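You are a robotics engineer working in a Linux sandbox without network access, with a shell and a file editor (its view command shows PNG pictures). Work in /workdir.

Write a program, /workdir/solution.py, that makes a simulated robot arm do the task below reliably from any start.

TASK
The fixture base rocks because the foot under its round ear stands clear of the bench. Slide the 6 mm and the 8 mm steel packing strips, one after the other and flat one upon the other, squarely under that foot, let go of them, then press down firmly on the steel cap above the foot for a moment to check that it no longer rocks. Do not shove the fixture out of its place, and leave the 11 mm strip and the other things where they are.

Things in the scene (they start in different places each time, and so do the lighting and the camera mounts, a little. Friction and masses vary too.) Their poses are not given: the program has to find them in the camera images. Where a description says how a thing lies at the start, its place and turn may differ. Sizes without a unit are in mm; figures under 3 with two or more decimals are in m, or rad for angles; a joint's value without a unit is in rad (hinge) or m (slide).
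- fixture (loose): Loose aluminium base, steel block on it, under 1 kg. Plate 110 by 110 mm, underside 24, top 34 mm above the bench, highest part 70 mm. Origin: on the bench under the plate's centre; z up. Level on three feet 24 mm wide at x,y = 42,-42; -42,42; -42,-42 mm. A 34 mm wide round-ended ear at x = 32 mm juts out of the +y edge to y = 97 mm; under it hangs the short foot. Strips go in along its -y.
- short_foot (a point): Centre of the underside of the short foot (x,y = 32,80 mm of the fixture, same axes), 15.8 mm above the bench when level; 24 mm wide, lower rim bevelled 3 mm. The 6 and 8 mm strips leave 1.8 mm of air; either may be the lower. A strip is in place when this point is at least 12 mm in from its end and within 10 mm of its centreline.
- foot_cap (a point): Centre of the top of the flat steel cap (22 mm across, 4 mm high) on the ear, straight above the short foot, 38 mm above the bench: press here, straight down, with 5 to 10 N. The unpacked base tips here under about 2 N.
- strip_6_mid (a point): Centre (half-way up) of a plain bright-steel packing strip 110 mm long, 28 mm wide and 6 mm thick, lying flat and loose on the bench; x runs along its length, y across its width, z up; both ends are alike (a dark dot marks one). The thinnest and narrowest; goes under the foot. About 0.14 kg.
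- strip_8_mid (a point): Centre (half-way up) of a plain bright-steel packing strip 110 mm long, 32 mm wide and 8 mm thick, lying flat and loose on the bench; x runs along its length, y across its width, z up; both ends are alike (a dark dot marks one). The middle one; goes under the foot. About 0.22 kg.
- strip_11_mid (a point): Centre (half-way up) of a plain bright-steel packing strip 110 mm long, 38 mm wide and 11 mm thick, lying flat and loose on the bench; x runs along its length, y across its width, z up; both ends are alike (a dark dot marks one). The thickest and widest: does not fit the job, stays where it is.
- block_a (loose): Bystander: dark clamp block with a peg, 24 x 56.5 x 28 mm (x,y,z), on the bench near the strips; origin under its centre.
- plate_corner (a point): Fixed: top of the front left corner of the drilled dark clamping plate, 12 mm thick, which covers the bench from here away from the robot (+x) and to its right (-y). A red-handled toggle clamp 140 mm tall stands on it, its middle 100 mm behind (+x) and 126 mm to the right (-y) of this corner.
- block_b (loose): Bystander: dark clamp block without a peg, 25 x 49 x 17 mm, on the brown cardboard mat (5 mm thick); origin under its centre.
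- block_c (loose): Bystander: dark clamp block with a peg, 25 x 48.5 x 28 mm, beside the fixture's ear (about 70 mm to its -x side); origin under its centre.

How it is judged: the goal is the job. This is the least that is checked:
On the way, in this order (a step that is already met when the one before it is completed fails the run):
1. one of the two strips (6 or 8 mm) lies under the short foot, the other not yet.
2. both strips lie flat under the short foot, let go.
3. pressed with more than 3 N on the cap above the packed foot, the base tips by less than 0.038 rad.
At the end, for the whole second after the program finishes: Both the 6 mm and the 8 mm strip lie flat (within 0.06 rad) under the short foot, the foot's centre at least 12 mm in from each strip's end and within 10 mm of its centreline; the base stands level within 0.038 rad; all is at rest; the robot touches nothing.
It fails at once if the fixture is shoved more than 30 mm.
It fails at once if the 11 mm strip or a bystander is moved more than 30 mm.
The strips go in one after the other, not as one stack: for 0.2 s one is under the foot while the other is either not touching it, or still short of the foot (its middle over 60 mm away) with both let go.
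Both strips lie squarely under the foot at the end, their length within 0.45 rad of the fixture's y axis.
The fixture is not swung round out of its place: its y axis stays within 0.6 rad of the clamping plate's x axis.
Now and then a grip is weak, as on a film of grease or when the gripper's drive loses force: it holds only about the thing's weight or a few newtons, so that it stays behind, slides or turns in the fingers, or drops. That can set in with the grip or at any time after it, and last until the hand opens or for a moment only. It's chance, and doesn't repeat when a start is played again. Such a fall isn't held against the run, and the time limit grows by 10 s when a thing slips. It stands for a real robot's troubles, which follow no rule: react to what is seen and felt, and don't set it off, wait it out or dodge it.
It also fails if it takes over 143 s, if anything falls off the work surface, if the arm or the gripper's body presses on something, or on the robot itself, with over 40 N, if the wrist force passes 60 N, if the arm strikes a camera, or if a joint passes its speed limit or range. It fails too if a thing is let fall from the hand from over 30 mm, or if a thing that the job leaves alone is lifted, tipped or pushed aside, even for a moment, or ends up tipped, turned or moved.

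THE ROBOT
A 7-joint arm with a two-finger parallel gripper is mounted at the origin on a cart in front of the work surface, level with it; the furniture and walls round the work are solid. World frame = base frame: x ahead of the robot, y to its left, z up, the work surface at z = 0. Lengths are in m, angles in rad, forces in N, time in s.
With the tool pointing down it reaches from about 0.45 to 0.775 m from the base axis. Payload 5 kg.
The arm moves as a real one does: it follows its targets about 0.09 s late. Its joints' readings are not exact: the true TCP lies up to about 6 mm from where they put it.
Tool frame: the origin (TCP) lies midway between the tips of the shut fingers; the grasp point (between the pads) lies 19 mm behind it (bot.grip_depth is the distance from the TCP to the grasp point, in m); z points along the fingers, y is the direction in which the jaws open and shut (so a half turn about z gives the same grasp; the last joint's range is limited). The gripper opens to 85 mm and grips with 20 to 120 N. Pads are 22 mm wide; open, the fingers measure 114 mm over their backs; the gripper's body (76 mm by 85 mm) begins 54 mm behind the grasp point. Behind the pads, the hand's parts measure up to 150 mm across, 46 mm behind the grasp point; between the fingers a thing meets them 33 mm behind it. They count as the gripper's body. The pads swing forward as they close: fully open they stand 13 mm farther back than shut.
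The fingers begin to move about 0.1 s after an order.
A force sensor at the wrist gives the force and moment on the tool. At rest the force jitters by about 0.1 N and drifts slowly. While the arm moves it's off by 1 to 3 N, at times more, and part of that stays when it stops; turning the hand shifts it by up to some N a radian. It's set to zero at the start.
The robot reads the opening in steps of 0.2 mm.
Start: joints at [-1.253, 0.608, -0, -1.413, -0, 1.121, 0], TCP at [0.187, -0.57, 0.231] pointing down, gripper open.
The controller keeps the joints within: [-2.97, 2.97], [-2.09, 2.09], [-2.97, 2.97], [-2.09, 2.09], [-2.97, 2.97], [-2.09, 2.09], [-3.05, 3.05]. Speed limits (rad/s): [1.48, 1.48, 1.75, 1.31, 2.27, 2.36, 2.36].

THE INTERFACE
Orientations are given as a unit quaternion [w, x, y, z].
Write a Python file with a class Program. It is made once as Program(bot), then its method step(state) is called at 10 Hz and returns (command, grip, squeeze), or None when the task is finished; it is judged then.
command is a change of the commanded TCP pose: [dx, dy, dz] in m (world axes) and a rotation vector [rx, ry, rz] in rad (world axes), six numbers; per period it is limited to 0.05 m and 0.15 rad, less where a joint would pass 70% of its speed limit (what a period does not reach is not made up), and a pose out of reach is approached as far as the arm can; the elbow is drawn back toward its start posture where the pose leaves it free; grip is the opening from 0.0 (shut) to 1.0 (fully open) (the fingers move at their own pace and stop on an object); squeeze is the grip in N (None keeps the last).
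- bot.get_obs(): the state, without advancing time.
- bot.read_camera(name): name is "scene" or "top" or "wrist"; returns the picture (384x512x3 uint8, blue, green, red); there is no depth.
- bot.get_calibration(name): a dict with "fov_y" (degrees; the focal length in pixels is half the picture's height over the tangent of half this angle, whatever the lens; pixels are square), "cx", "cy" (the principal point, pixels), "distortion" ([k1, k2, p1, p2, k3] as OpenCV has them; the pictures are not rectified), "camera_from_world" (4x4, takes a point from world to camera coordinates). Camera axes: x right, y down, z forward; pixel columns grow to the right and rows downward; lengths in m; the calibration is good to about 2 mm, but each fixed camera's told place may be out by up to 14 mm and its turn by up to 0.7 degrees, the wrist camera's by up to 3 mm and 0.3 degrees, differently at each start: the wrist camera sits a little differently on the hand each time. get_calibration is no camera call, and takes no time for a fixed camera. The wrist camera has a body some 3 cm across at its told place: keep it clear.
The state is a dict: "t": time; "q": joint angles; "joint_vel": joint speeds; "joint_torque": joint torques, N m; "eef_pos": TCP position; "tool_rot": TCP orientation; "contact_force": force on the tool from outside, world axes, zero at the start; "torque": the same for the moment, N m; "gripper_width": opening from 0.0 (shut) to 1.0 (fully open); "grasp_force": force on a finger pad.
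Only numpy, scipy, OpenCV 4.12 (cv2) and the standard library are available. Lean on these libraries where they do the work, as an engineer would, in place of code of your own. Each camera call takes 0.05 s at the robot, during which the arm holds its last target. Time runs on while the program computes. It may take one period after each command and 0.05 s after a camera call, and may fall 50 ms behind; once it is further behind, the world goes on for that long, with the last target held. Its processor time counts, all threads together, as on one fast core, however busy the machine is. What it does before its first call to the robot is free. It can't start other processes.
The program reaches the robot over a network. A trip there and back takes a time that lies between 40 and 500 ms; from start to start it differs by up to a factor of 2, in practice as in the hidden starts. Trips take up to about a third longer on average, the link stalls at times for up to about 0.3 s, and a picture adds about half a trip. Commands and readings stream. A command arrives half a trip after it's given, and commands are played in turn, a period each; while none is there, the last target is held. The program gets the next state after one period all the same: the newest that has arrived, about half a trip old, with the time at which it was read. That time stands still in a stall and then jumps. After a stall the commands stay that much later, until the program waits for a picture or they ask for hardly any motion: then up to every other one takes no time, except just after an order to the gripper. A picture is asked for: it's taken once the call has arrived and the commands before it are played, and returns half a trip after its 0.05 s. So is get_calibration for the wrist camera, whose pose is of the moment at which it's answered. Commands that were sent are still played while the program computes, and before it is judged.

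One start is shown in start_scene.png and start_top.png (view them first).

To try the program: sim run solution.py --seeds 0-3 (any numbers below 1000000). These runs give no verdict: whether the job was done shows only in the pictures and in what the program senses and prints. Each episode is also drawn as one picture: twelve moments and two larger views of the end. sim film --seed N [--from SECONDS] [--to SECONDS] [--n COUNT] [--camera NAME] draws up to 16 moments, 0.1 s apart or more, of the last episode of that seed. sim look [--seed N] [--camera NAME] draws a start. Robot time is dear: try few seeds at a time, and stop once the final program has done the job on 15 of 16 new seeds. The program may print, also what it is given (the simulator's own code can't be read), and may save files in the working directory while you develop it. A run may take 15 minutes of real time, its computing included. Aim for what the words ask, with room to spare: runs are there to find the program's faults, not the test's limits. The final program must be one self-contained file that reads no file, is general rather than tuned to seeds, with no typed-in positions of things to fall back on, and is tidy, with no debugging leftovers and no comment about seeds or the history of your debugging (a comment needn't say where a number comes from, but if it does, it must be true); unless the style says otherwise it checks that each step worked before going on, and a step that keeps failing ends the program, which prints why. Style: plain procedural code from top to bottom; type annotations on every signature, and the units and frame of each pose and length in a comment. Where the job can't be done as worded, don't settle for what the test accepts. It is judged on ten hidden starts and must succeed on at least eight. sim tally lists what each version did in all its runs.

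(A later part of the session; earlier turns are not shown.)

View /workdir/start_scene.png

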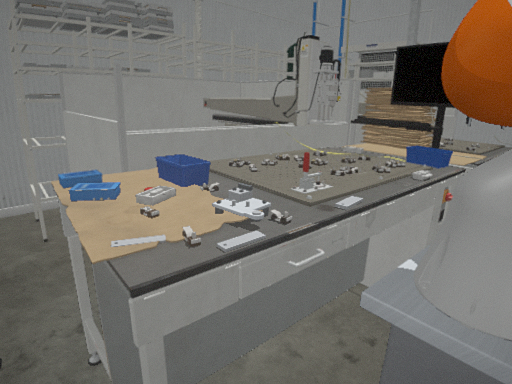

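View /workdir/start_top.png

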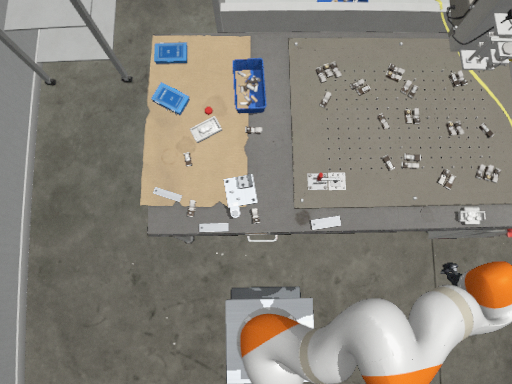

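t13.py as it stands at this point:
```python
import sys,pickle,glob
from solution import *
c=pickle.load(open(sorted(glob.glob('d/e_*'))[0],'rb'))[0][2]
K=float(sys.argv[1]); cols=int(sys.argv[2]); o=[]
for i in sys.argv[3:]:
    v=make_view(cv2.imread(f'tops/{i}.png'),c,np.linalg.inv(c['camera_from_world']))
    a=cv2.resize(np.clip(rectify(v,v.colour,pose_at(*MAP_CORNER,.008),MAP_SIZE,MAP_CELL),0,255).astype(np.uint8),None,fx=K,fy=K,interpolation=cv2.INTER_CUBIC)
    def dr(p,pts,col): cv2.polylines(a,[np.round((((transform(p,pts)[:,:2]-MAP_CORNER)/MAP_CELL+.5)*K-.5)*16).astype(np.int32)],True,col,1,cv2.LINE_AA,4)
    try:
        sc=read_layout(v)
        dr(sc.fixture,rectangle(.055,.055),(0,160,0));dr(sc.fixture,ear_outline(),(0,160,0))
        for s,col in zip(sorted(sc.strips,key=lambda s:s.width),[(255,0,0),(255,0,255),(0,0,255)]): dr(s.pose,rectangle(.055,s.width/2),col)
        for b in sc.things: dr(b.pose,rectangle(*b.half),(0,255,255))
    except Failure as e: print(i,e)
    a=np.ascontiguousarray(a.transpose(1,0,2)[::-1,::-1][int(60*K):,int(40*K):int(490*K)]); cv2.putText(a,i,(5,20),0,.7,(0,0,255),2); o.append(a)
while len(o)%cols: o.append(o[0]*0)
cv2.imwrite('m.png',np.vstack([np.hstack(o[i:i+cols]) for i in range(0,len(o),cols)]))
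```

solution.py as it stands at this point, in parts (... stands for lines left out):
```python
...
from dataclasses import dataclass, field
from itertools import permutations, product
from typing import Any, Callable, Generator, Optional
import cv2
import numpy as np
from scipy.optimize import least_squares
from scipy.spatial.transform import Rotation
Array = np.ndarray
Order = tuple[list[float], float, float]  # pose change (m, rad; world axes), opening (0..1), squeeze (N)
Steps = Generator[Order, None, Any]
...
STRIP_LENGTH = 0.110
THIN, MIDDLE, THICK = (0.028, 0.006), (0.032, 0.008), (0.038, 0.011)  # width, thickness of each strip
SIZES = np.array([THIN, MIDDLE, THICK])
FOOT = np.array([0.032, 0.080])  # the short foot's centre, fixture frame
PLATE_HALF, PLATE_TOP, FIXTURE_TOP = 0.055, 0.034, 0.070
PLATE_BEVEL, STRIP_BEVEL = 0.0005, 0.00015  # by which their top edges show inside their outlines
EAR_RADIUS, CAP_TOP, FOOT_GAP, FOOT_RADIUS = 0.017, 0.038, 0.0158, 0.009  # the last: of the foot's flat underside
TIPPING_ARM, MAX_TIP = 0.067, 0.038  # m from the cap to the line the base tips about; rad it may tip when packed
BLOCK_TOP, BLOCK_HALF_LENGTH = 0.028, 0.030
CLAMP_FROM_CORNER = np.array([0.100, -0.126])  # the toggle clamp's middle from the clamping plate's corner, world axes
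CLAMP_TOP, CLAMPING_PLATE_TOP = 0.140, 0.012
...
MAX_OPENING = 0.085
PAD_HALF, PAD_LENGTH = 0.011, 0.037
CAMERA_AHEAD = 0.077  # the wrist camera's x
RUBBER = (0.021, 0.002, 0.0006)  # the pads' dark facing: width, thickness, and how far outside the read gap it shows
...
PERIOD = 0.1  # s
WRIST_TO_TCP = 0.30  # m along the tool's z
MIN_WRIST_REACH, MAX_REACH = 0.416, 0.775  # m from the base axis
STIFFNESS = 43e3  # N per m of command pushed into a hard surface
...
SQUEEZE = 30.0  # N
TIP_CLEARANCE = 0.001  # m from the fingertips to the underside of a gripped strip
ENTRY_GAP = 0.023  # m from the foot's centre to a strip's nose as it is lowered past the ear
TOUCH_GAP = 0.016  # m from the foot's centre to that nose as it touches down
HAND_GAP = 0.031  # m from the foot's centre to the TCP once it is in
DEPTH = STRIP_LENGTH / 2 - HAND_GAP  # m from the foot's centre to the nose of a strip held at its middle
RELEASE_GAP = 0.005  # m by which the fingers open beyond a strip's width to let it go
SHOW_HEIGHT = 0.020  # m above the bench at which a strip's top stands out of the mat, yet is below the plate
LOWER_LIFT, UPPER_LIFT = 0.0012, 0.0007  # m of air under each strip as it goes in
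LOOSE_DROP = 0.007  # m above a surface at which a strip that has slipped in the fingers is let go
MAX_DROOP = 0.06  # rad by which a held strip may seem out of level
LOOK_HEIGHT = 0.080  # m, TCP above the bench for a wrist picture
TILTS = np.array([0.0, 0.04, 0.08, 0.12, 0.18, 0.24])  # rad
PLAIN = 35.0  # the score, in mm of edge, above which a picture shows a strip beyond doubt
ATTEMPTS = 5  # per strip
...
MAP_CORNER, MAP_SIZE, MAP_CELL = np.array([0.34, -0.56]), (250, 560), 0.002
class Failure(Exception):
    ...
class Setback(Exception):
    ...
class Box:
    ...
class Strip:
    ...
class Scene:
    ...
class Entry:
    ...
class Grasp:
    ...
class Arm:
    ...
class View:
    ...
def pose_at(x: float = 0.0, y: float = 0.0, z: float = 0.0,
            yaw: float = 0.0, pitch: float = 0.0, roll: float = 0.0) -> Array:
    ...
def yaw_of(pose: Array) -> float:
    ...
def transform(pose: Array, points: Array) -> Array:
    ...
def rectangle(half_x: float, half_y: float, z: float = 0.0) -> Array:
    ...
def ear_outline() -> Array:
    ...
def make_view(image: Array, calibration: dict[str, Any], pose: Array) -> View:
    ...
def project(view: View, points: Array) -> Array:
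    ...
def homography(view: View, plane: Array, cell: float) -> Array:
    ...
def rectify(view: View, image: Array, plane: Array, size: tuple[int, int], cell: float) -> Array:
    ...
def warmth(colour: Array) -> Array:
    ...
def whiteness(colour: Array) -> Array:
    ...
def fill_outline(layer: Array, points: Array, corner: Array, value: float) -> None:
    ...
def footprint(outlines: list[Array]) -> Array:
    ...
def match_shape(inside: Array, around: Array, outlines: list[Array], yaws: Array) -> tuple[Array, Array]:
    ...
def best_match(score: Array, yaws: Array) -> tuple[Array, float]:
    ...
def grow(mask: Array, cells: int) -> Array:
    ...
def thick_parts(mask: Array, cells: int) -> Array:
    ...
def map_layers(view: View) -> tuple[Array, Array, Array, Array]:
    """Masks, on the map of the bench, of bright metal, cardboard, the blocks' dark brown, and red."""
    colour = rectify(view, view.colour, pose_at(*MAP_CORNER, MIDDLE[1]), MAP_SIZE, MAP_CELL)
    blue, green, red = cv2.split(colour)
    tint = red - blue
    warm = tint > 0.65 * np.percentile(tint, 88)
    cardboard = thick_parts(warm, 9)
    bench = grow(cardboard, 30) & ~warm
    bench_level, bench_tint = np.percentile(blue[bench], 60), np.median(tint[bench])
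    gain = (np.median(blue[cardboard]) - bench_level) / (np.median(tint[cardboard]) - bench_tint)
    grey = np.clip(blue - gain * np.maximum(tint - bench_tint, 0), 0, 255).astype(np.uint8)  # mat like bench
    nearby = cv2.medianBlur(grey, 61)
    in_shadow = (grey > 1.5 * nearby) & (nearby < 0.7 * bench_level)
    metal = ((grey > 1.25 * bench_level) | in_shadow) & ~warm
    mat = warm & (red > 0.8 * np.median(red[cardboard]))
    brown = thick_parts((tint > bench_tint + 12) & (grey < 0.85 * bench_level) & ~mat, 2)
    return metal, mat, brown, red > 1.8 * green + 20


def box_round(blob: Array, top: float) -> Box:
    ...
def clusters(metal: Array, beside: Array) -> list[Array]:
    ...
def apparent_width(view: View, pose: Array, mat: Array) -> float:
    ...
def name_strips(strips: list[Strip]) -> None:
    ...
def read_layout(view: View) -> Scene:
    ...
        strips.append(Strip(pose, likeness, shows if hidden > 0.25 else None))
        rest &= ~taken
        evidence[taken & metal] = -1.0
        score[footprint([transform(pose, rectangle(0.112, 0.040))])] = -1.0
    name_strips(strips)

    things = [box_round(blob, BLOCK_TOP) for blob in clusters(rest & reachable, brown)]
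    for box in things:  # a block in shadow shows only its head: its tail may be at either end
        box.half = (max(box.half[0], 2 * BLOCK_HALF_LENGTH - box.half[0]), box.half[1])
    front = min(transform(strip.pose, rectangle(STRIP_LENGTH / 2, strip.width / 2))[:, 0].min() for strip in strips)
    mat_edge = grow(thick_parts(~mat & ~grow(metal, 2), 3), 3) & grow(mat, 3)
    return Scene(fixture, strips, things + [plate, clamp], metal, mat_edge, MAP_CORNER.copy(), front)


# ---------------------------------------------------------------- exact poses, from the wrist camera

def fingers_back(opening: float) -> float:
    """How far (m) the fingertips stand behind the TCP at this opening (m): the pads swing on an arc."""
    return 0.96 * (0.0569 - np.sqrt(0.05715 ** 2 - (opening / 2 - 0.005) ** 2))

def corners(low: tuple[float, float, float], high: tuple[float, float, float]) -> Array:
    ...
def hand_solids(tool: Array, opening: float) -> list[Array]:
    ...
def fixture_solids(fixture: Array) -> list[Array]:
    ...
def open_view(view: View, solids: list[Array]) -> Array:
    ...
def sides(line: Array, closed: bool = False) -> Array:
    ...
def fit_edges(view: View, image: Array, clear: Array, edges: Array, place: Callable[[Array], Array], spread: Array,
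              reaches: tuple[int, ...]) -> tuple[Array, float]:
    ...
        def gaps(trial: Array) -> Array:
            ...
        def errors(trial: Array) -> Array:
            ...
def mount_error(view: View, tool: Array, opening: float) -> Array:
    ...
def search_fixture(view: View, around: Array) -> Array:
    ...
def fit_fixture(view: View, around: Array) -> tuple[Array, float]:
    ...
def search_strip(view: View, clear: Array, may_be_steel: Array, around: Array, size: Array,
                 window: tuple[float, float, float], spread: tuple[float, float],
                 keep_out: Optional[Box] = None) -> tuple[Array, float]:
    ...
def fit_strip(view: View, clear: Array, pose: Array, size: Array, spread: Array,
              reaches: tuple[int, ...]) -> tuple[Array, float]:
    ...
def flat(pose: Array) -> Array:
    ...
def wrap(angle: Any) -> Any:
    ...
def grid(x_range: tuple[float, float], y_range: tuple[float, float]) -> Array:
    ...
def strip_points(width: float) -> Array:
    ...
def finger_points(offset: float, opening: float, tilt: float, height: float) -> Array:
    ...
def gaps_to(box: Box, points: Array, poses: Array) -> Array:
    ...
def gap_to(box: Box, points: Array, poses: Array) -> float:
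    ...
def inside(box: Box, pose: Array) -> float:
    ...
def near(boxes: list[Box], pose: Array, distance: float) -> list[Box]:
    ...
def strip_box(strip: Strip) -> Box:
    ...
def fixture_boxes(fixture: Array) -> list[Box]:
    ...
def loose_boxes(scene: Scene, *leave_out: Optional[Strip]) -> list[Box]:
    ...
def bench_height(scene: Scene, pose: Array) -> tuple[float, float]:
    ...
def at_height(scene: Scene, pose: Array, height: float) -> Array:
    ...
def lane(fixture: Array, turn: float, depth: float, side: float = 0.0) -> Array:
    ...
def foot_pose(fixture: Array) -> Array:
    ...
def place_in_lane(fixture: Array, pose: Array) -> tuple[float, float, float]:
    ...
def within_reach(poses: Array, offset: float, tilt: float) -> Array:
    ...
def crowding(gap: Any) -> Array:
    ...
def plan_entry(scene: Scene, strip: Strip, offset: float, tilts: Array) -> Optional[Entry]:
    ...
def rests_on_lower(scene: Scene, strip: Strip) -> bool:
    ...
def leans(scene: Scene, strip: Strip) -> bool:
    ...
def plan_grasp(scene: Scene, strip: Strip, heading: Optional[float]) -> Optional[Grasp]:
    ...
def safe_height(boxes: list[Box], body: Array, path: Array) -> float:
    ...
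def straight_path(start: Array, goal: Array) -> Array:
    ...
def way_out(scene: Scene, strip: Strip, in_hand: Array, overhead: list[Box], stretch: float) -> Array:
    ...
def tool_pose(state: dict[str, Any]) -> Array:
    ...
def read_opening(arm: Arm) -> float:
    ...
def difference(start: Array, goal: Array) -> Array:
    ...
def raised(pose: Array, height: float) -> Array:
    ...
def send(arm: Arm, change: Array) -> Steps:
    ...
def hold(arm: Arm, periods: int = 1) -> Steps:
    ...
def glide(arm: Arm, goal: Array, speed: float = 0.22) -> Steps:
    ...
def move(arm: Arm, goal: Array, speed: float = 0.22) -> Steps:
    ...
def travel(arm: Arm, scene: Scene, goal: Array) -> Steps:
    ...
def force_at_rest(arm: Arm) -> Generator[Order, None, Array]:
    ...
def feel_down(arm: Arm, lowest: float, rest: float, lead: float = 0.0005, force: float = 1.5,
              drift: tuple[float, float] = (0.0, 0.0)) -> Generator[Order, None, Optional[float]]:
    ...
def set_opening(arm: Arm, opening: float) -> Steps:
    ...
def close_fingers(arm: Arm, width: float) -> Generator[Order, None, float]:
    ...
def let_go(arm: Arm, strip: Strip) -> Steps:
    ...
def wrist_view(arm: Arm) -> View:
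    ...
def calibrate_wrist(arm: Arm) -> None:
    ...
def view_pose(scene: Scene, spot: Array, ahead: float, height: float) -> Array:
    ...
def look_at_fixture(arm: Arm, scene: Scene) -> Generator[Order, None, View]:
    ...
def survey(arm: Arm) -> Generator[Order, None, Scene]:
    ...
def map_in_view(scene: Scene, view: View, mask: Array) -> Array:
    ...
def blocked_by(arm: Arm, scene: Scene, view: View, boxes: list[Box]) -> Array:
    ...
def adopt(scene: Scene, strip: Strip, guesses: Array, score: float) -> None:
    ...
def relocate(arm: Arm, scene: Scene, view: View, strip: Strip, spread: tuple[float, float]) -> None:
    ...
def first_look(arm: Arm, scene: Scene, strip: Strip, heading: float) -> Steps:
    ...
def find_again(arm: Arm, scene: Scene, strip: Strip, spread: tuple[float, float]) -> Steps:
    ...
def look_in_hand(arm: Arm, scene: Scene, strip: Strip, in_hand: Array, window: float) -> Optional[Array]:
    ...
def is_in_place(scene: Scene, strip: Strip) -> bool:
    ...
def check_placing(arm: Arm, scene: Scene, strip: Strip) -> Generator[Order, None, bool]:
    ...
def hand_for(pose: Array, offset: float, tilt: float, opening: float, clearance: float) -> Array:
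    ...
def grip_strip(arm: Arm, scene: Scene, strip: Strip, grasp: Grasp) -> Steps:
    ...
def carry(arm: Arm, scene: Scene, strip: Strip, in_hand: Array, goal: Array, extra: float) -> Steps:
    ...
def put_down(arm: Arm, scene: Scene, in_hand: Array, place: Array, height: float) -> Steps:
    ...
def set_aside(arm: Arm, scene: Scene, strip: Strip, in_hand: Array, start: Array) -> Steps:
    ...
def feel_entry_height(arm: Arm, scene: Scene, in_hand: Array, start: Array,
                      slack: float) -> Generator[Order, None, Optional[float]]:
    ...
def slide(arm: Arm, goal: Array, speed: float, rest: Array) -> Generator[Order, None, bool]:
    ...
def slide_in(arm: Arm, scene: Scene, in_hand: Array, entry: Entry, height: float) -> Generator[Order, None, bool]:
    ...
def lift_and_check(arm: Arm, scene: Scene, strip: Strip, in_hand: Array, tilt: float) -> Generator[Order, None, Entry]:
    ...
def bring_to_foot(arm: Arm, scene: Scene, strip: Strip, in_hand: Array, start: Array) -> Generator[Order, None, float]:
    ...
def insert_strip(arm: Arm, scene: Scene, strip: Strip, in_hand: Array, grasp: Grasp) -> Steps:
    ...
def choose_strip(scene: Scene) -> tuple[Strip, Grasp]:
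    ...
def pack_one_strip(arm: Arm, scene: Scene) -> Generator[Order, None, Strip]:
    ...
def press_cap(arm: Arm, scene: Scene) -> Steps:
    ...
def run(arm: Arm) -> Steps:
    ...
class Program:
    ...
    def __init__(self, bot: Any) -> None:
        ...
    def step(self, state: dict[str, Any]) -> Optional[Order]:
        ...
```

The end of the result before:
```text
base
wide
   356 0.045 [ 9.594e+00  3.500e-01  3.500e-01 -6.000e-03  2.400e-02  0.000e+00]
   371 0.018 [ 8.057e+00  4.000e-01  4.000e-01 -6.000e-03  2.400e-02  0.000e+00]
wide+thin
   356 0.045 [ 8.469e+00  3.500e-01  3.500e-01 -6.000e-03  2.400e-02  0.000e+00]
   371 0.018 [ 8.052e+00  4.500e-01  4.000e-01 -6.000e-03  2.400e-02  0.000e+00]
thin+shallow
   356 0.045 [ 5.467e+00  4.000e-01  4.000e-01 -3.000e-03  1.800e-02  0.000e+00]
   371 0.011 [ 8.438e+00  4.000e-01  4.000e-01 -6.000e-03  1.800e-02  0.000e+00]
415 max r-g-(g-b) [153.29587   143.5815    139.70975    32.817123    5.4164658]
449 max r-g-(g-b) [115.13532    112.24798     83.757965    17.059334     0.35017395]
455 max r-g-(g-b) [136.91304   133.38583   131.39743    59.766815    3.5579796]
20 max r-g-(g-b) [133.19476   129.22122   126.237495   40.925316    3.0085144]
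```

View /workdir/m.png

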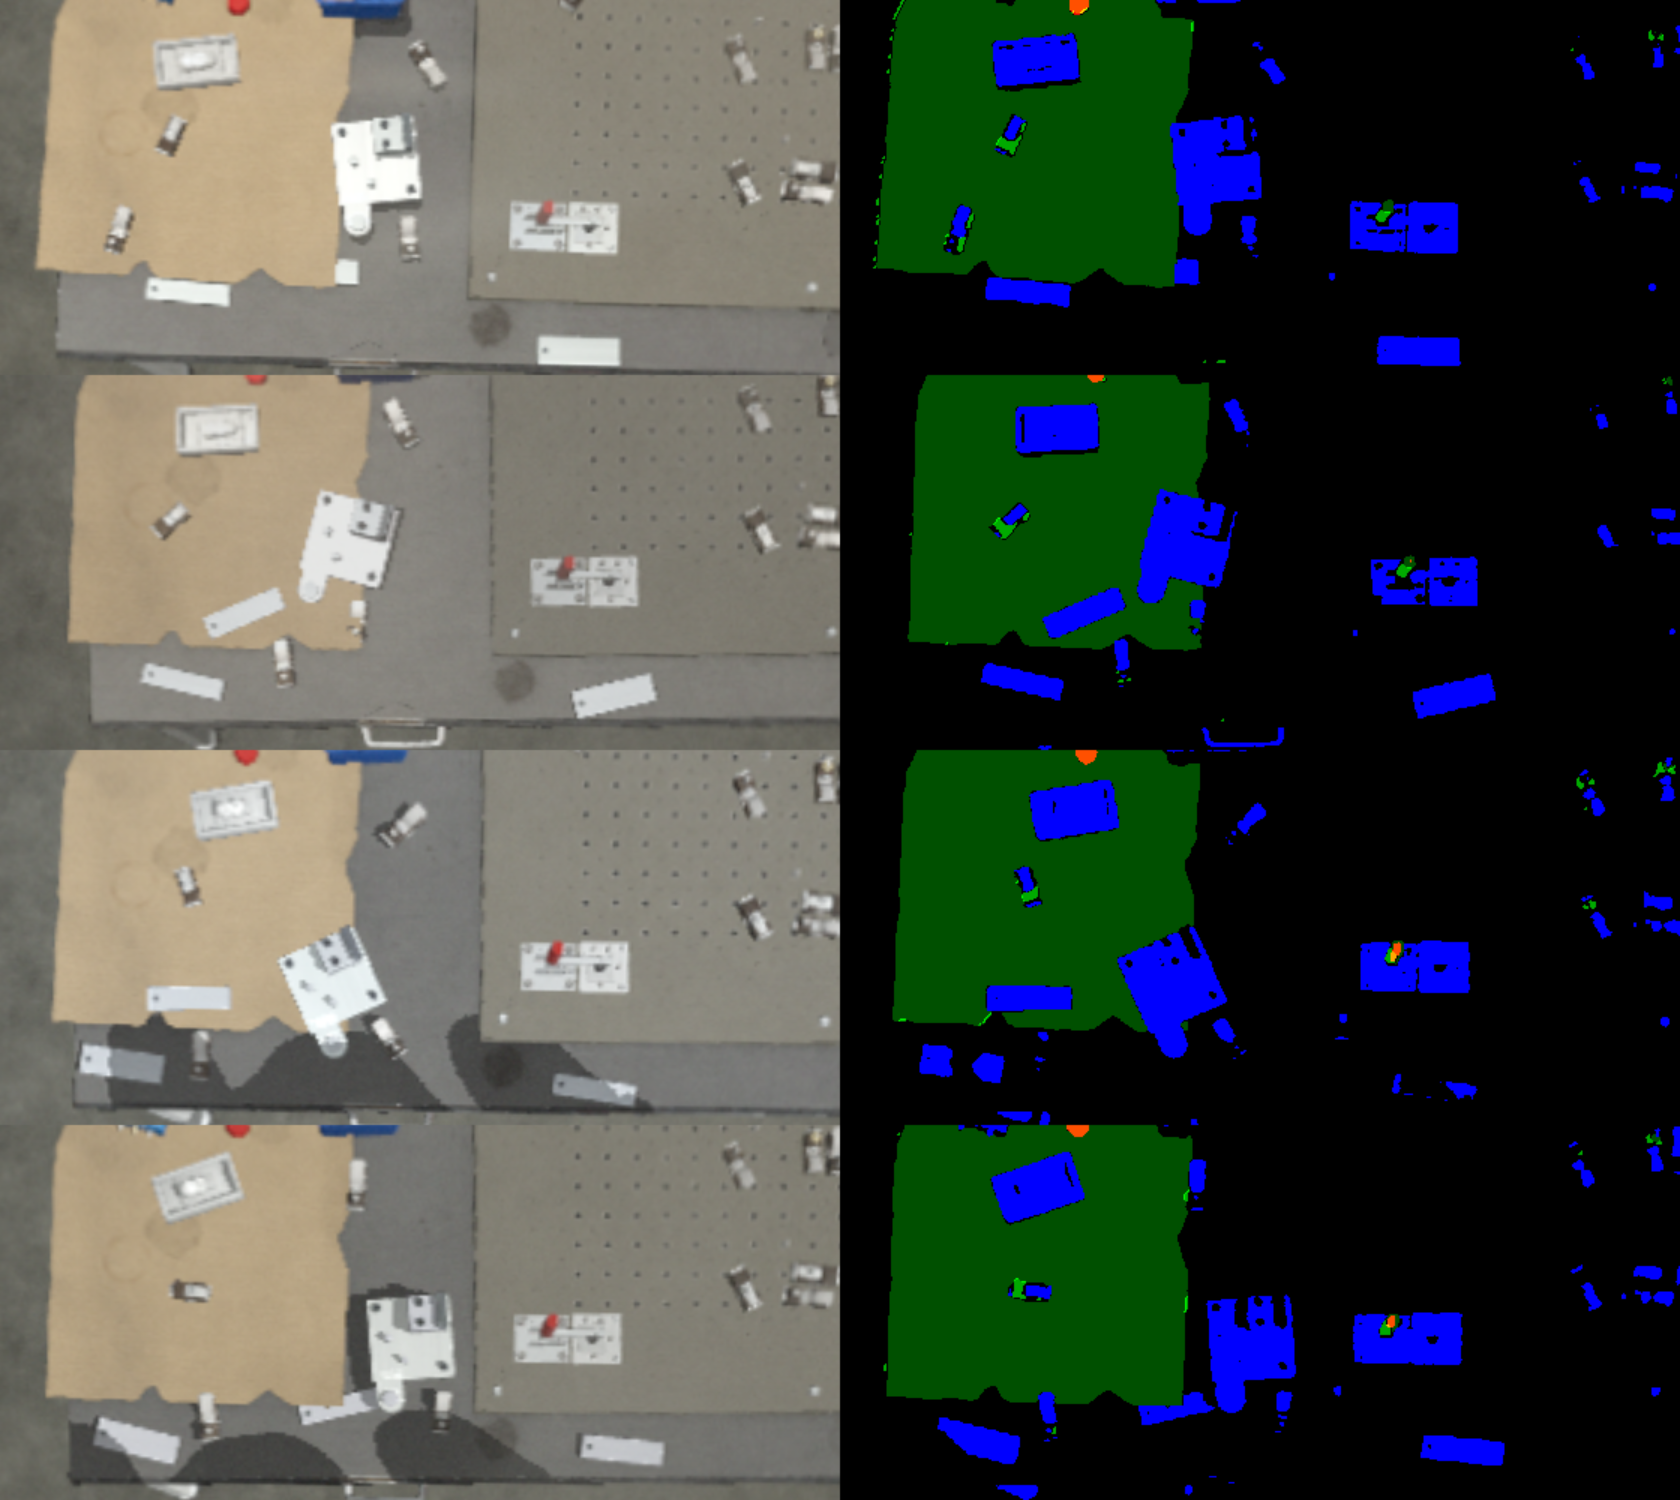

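```bash
cd /workdir && cp solution.py old_solution.py && cat > e.py <<'EOF'
exec(open('ed.py').read())
rep('red > 1.8 * green + 20','red + blue > 2 * green + 35')
rep('''    in_shadow = (grey > 1.5 * nearby) & (nearby < 0.7 * bench_level)
''','''    ground = cv2.morphologyEx(grey, cv2.MORPH_OPEN, cv2.getStructuringElement(cv2.MORPH_ELLIPSE, (23, 23)))
    unlike_bench = (grey > 1.1 * bench_level) | (tint < bench_tint - 8)
    shade = np.where(unlike_bench, np.minimum(ground, nearby), nearby)  # how bright the bench is there
    in_shadow = (grey > 1.5 * shade) & (shade < 0.7 * bench_level)
''')
done()
EOF
python3 e.py; cat > t16.py <<'EOF'
import sys,pickle,glob,os
import numpy as np,cv2,solution as N,old_solution as O
c=pickle.load(open(sorted(glob.glob('d/e_*'))[0],'rb'))[0][2]
ch=[]
for i in sorted(int(os.path.basename(f)[:-4]) for f in glob.glob('tops/*.png')):
    r=[]
    for P in (O,N):
        try:
            sc=P.read_layout(P.make_view(cv2.imread(f'tops/{i}.png'),c,np.linalg.inv(c['camera_from_world'])))
            r.append((np.array([s.pose[:2,3] for s in sorted(sc.strips,key=lambda s:s.width)]+[sc.fixture[:2,3],sc.things[-1].pose[:2,3]]),len(sc.things)))
        except P.Failure as e: r.append(None)
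    if (r[0] is None)!=(r[1] is None) or (r[0] and (np.abs(r[0][0]-r[1][0]).max()>.0045 or r[0][1]!=r[1][1])): ch.append(i)
print(*ch)
EOF
ch=$(python3 t16.py); echo $ch; python3 t13.py 1 4 $ch
```

View /workdir/m.png

```text
52 65 70 72 74 301 328 335 345 363 364 415 419 439 449 455
```

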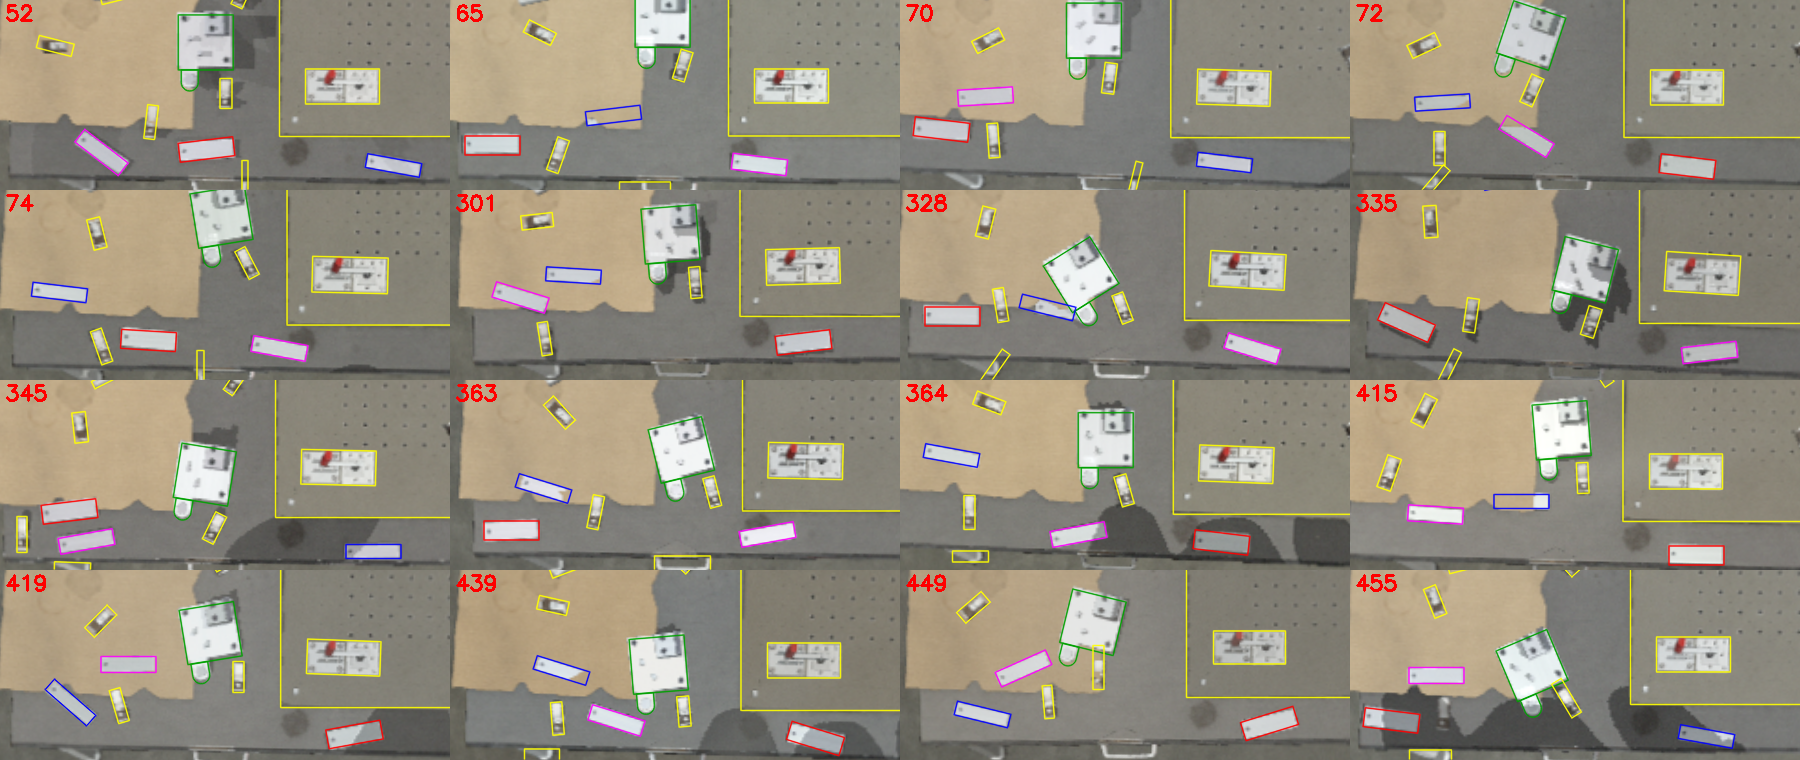

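```bash
cd /workdir && cat > e.py <<'EOF'
exec(open('ed.py').read())
cut('    for box in things:  # a block in shadow','    mat_edge = grow','''    front = min(transform(strip.pose, rectangle(STRIP_LENGTH / 2, strip.width / 2))[:, 0].min() for strip in strips)
    for box in things:
        if box.pose[0, 3] > front:  # a block in shadow shows only its head: its tail may be at either end
            box.half = (max(box.half[0], 2 * BLOCK_HALF_LENGTH - box.half[0]), box.half[1])
''')
done()
EOF
python3 e.py; python3 t13.py 0.9 5 $(seq 300 379); cp m.png m0.png;  python3 t13.py 0.9 5 $(seq 380 459)
```

View /workdir/m0.png

View /workdir/m.png

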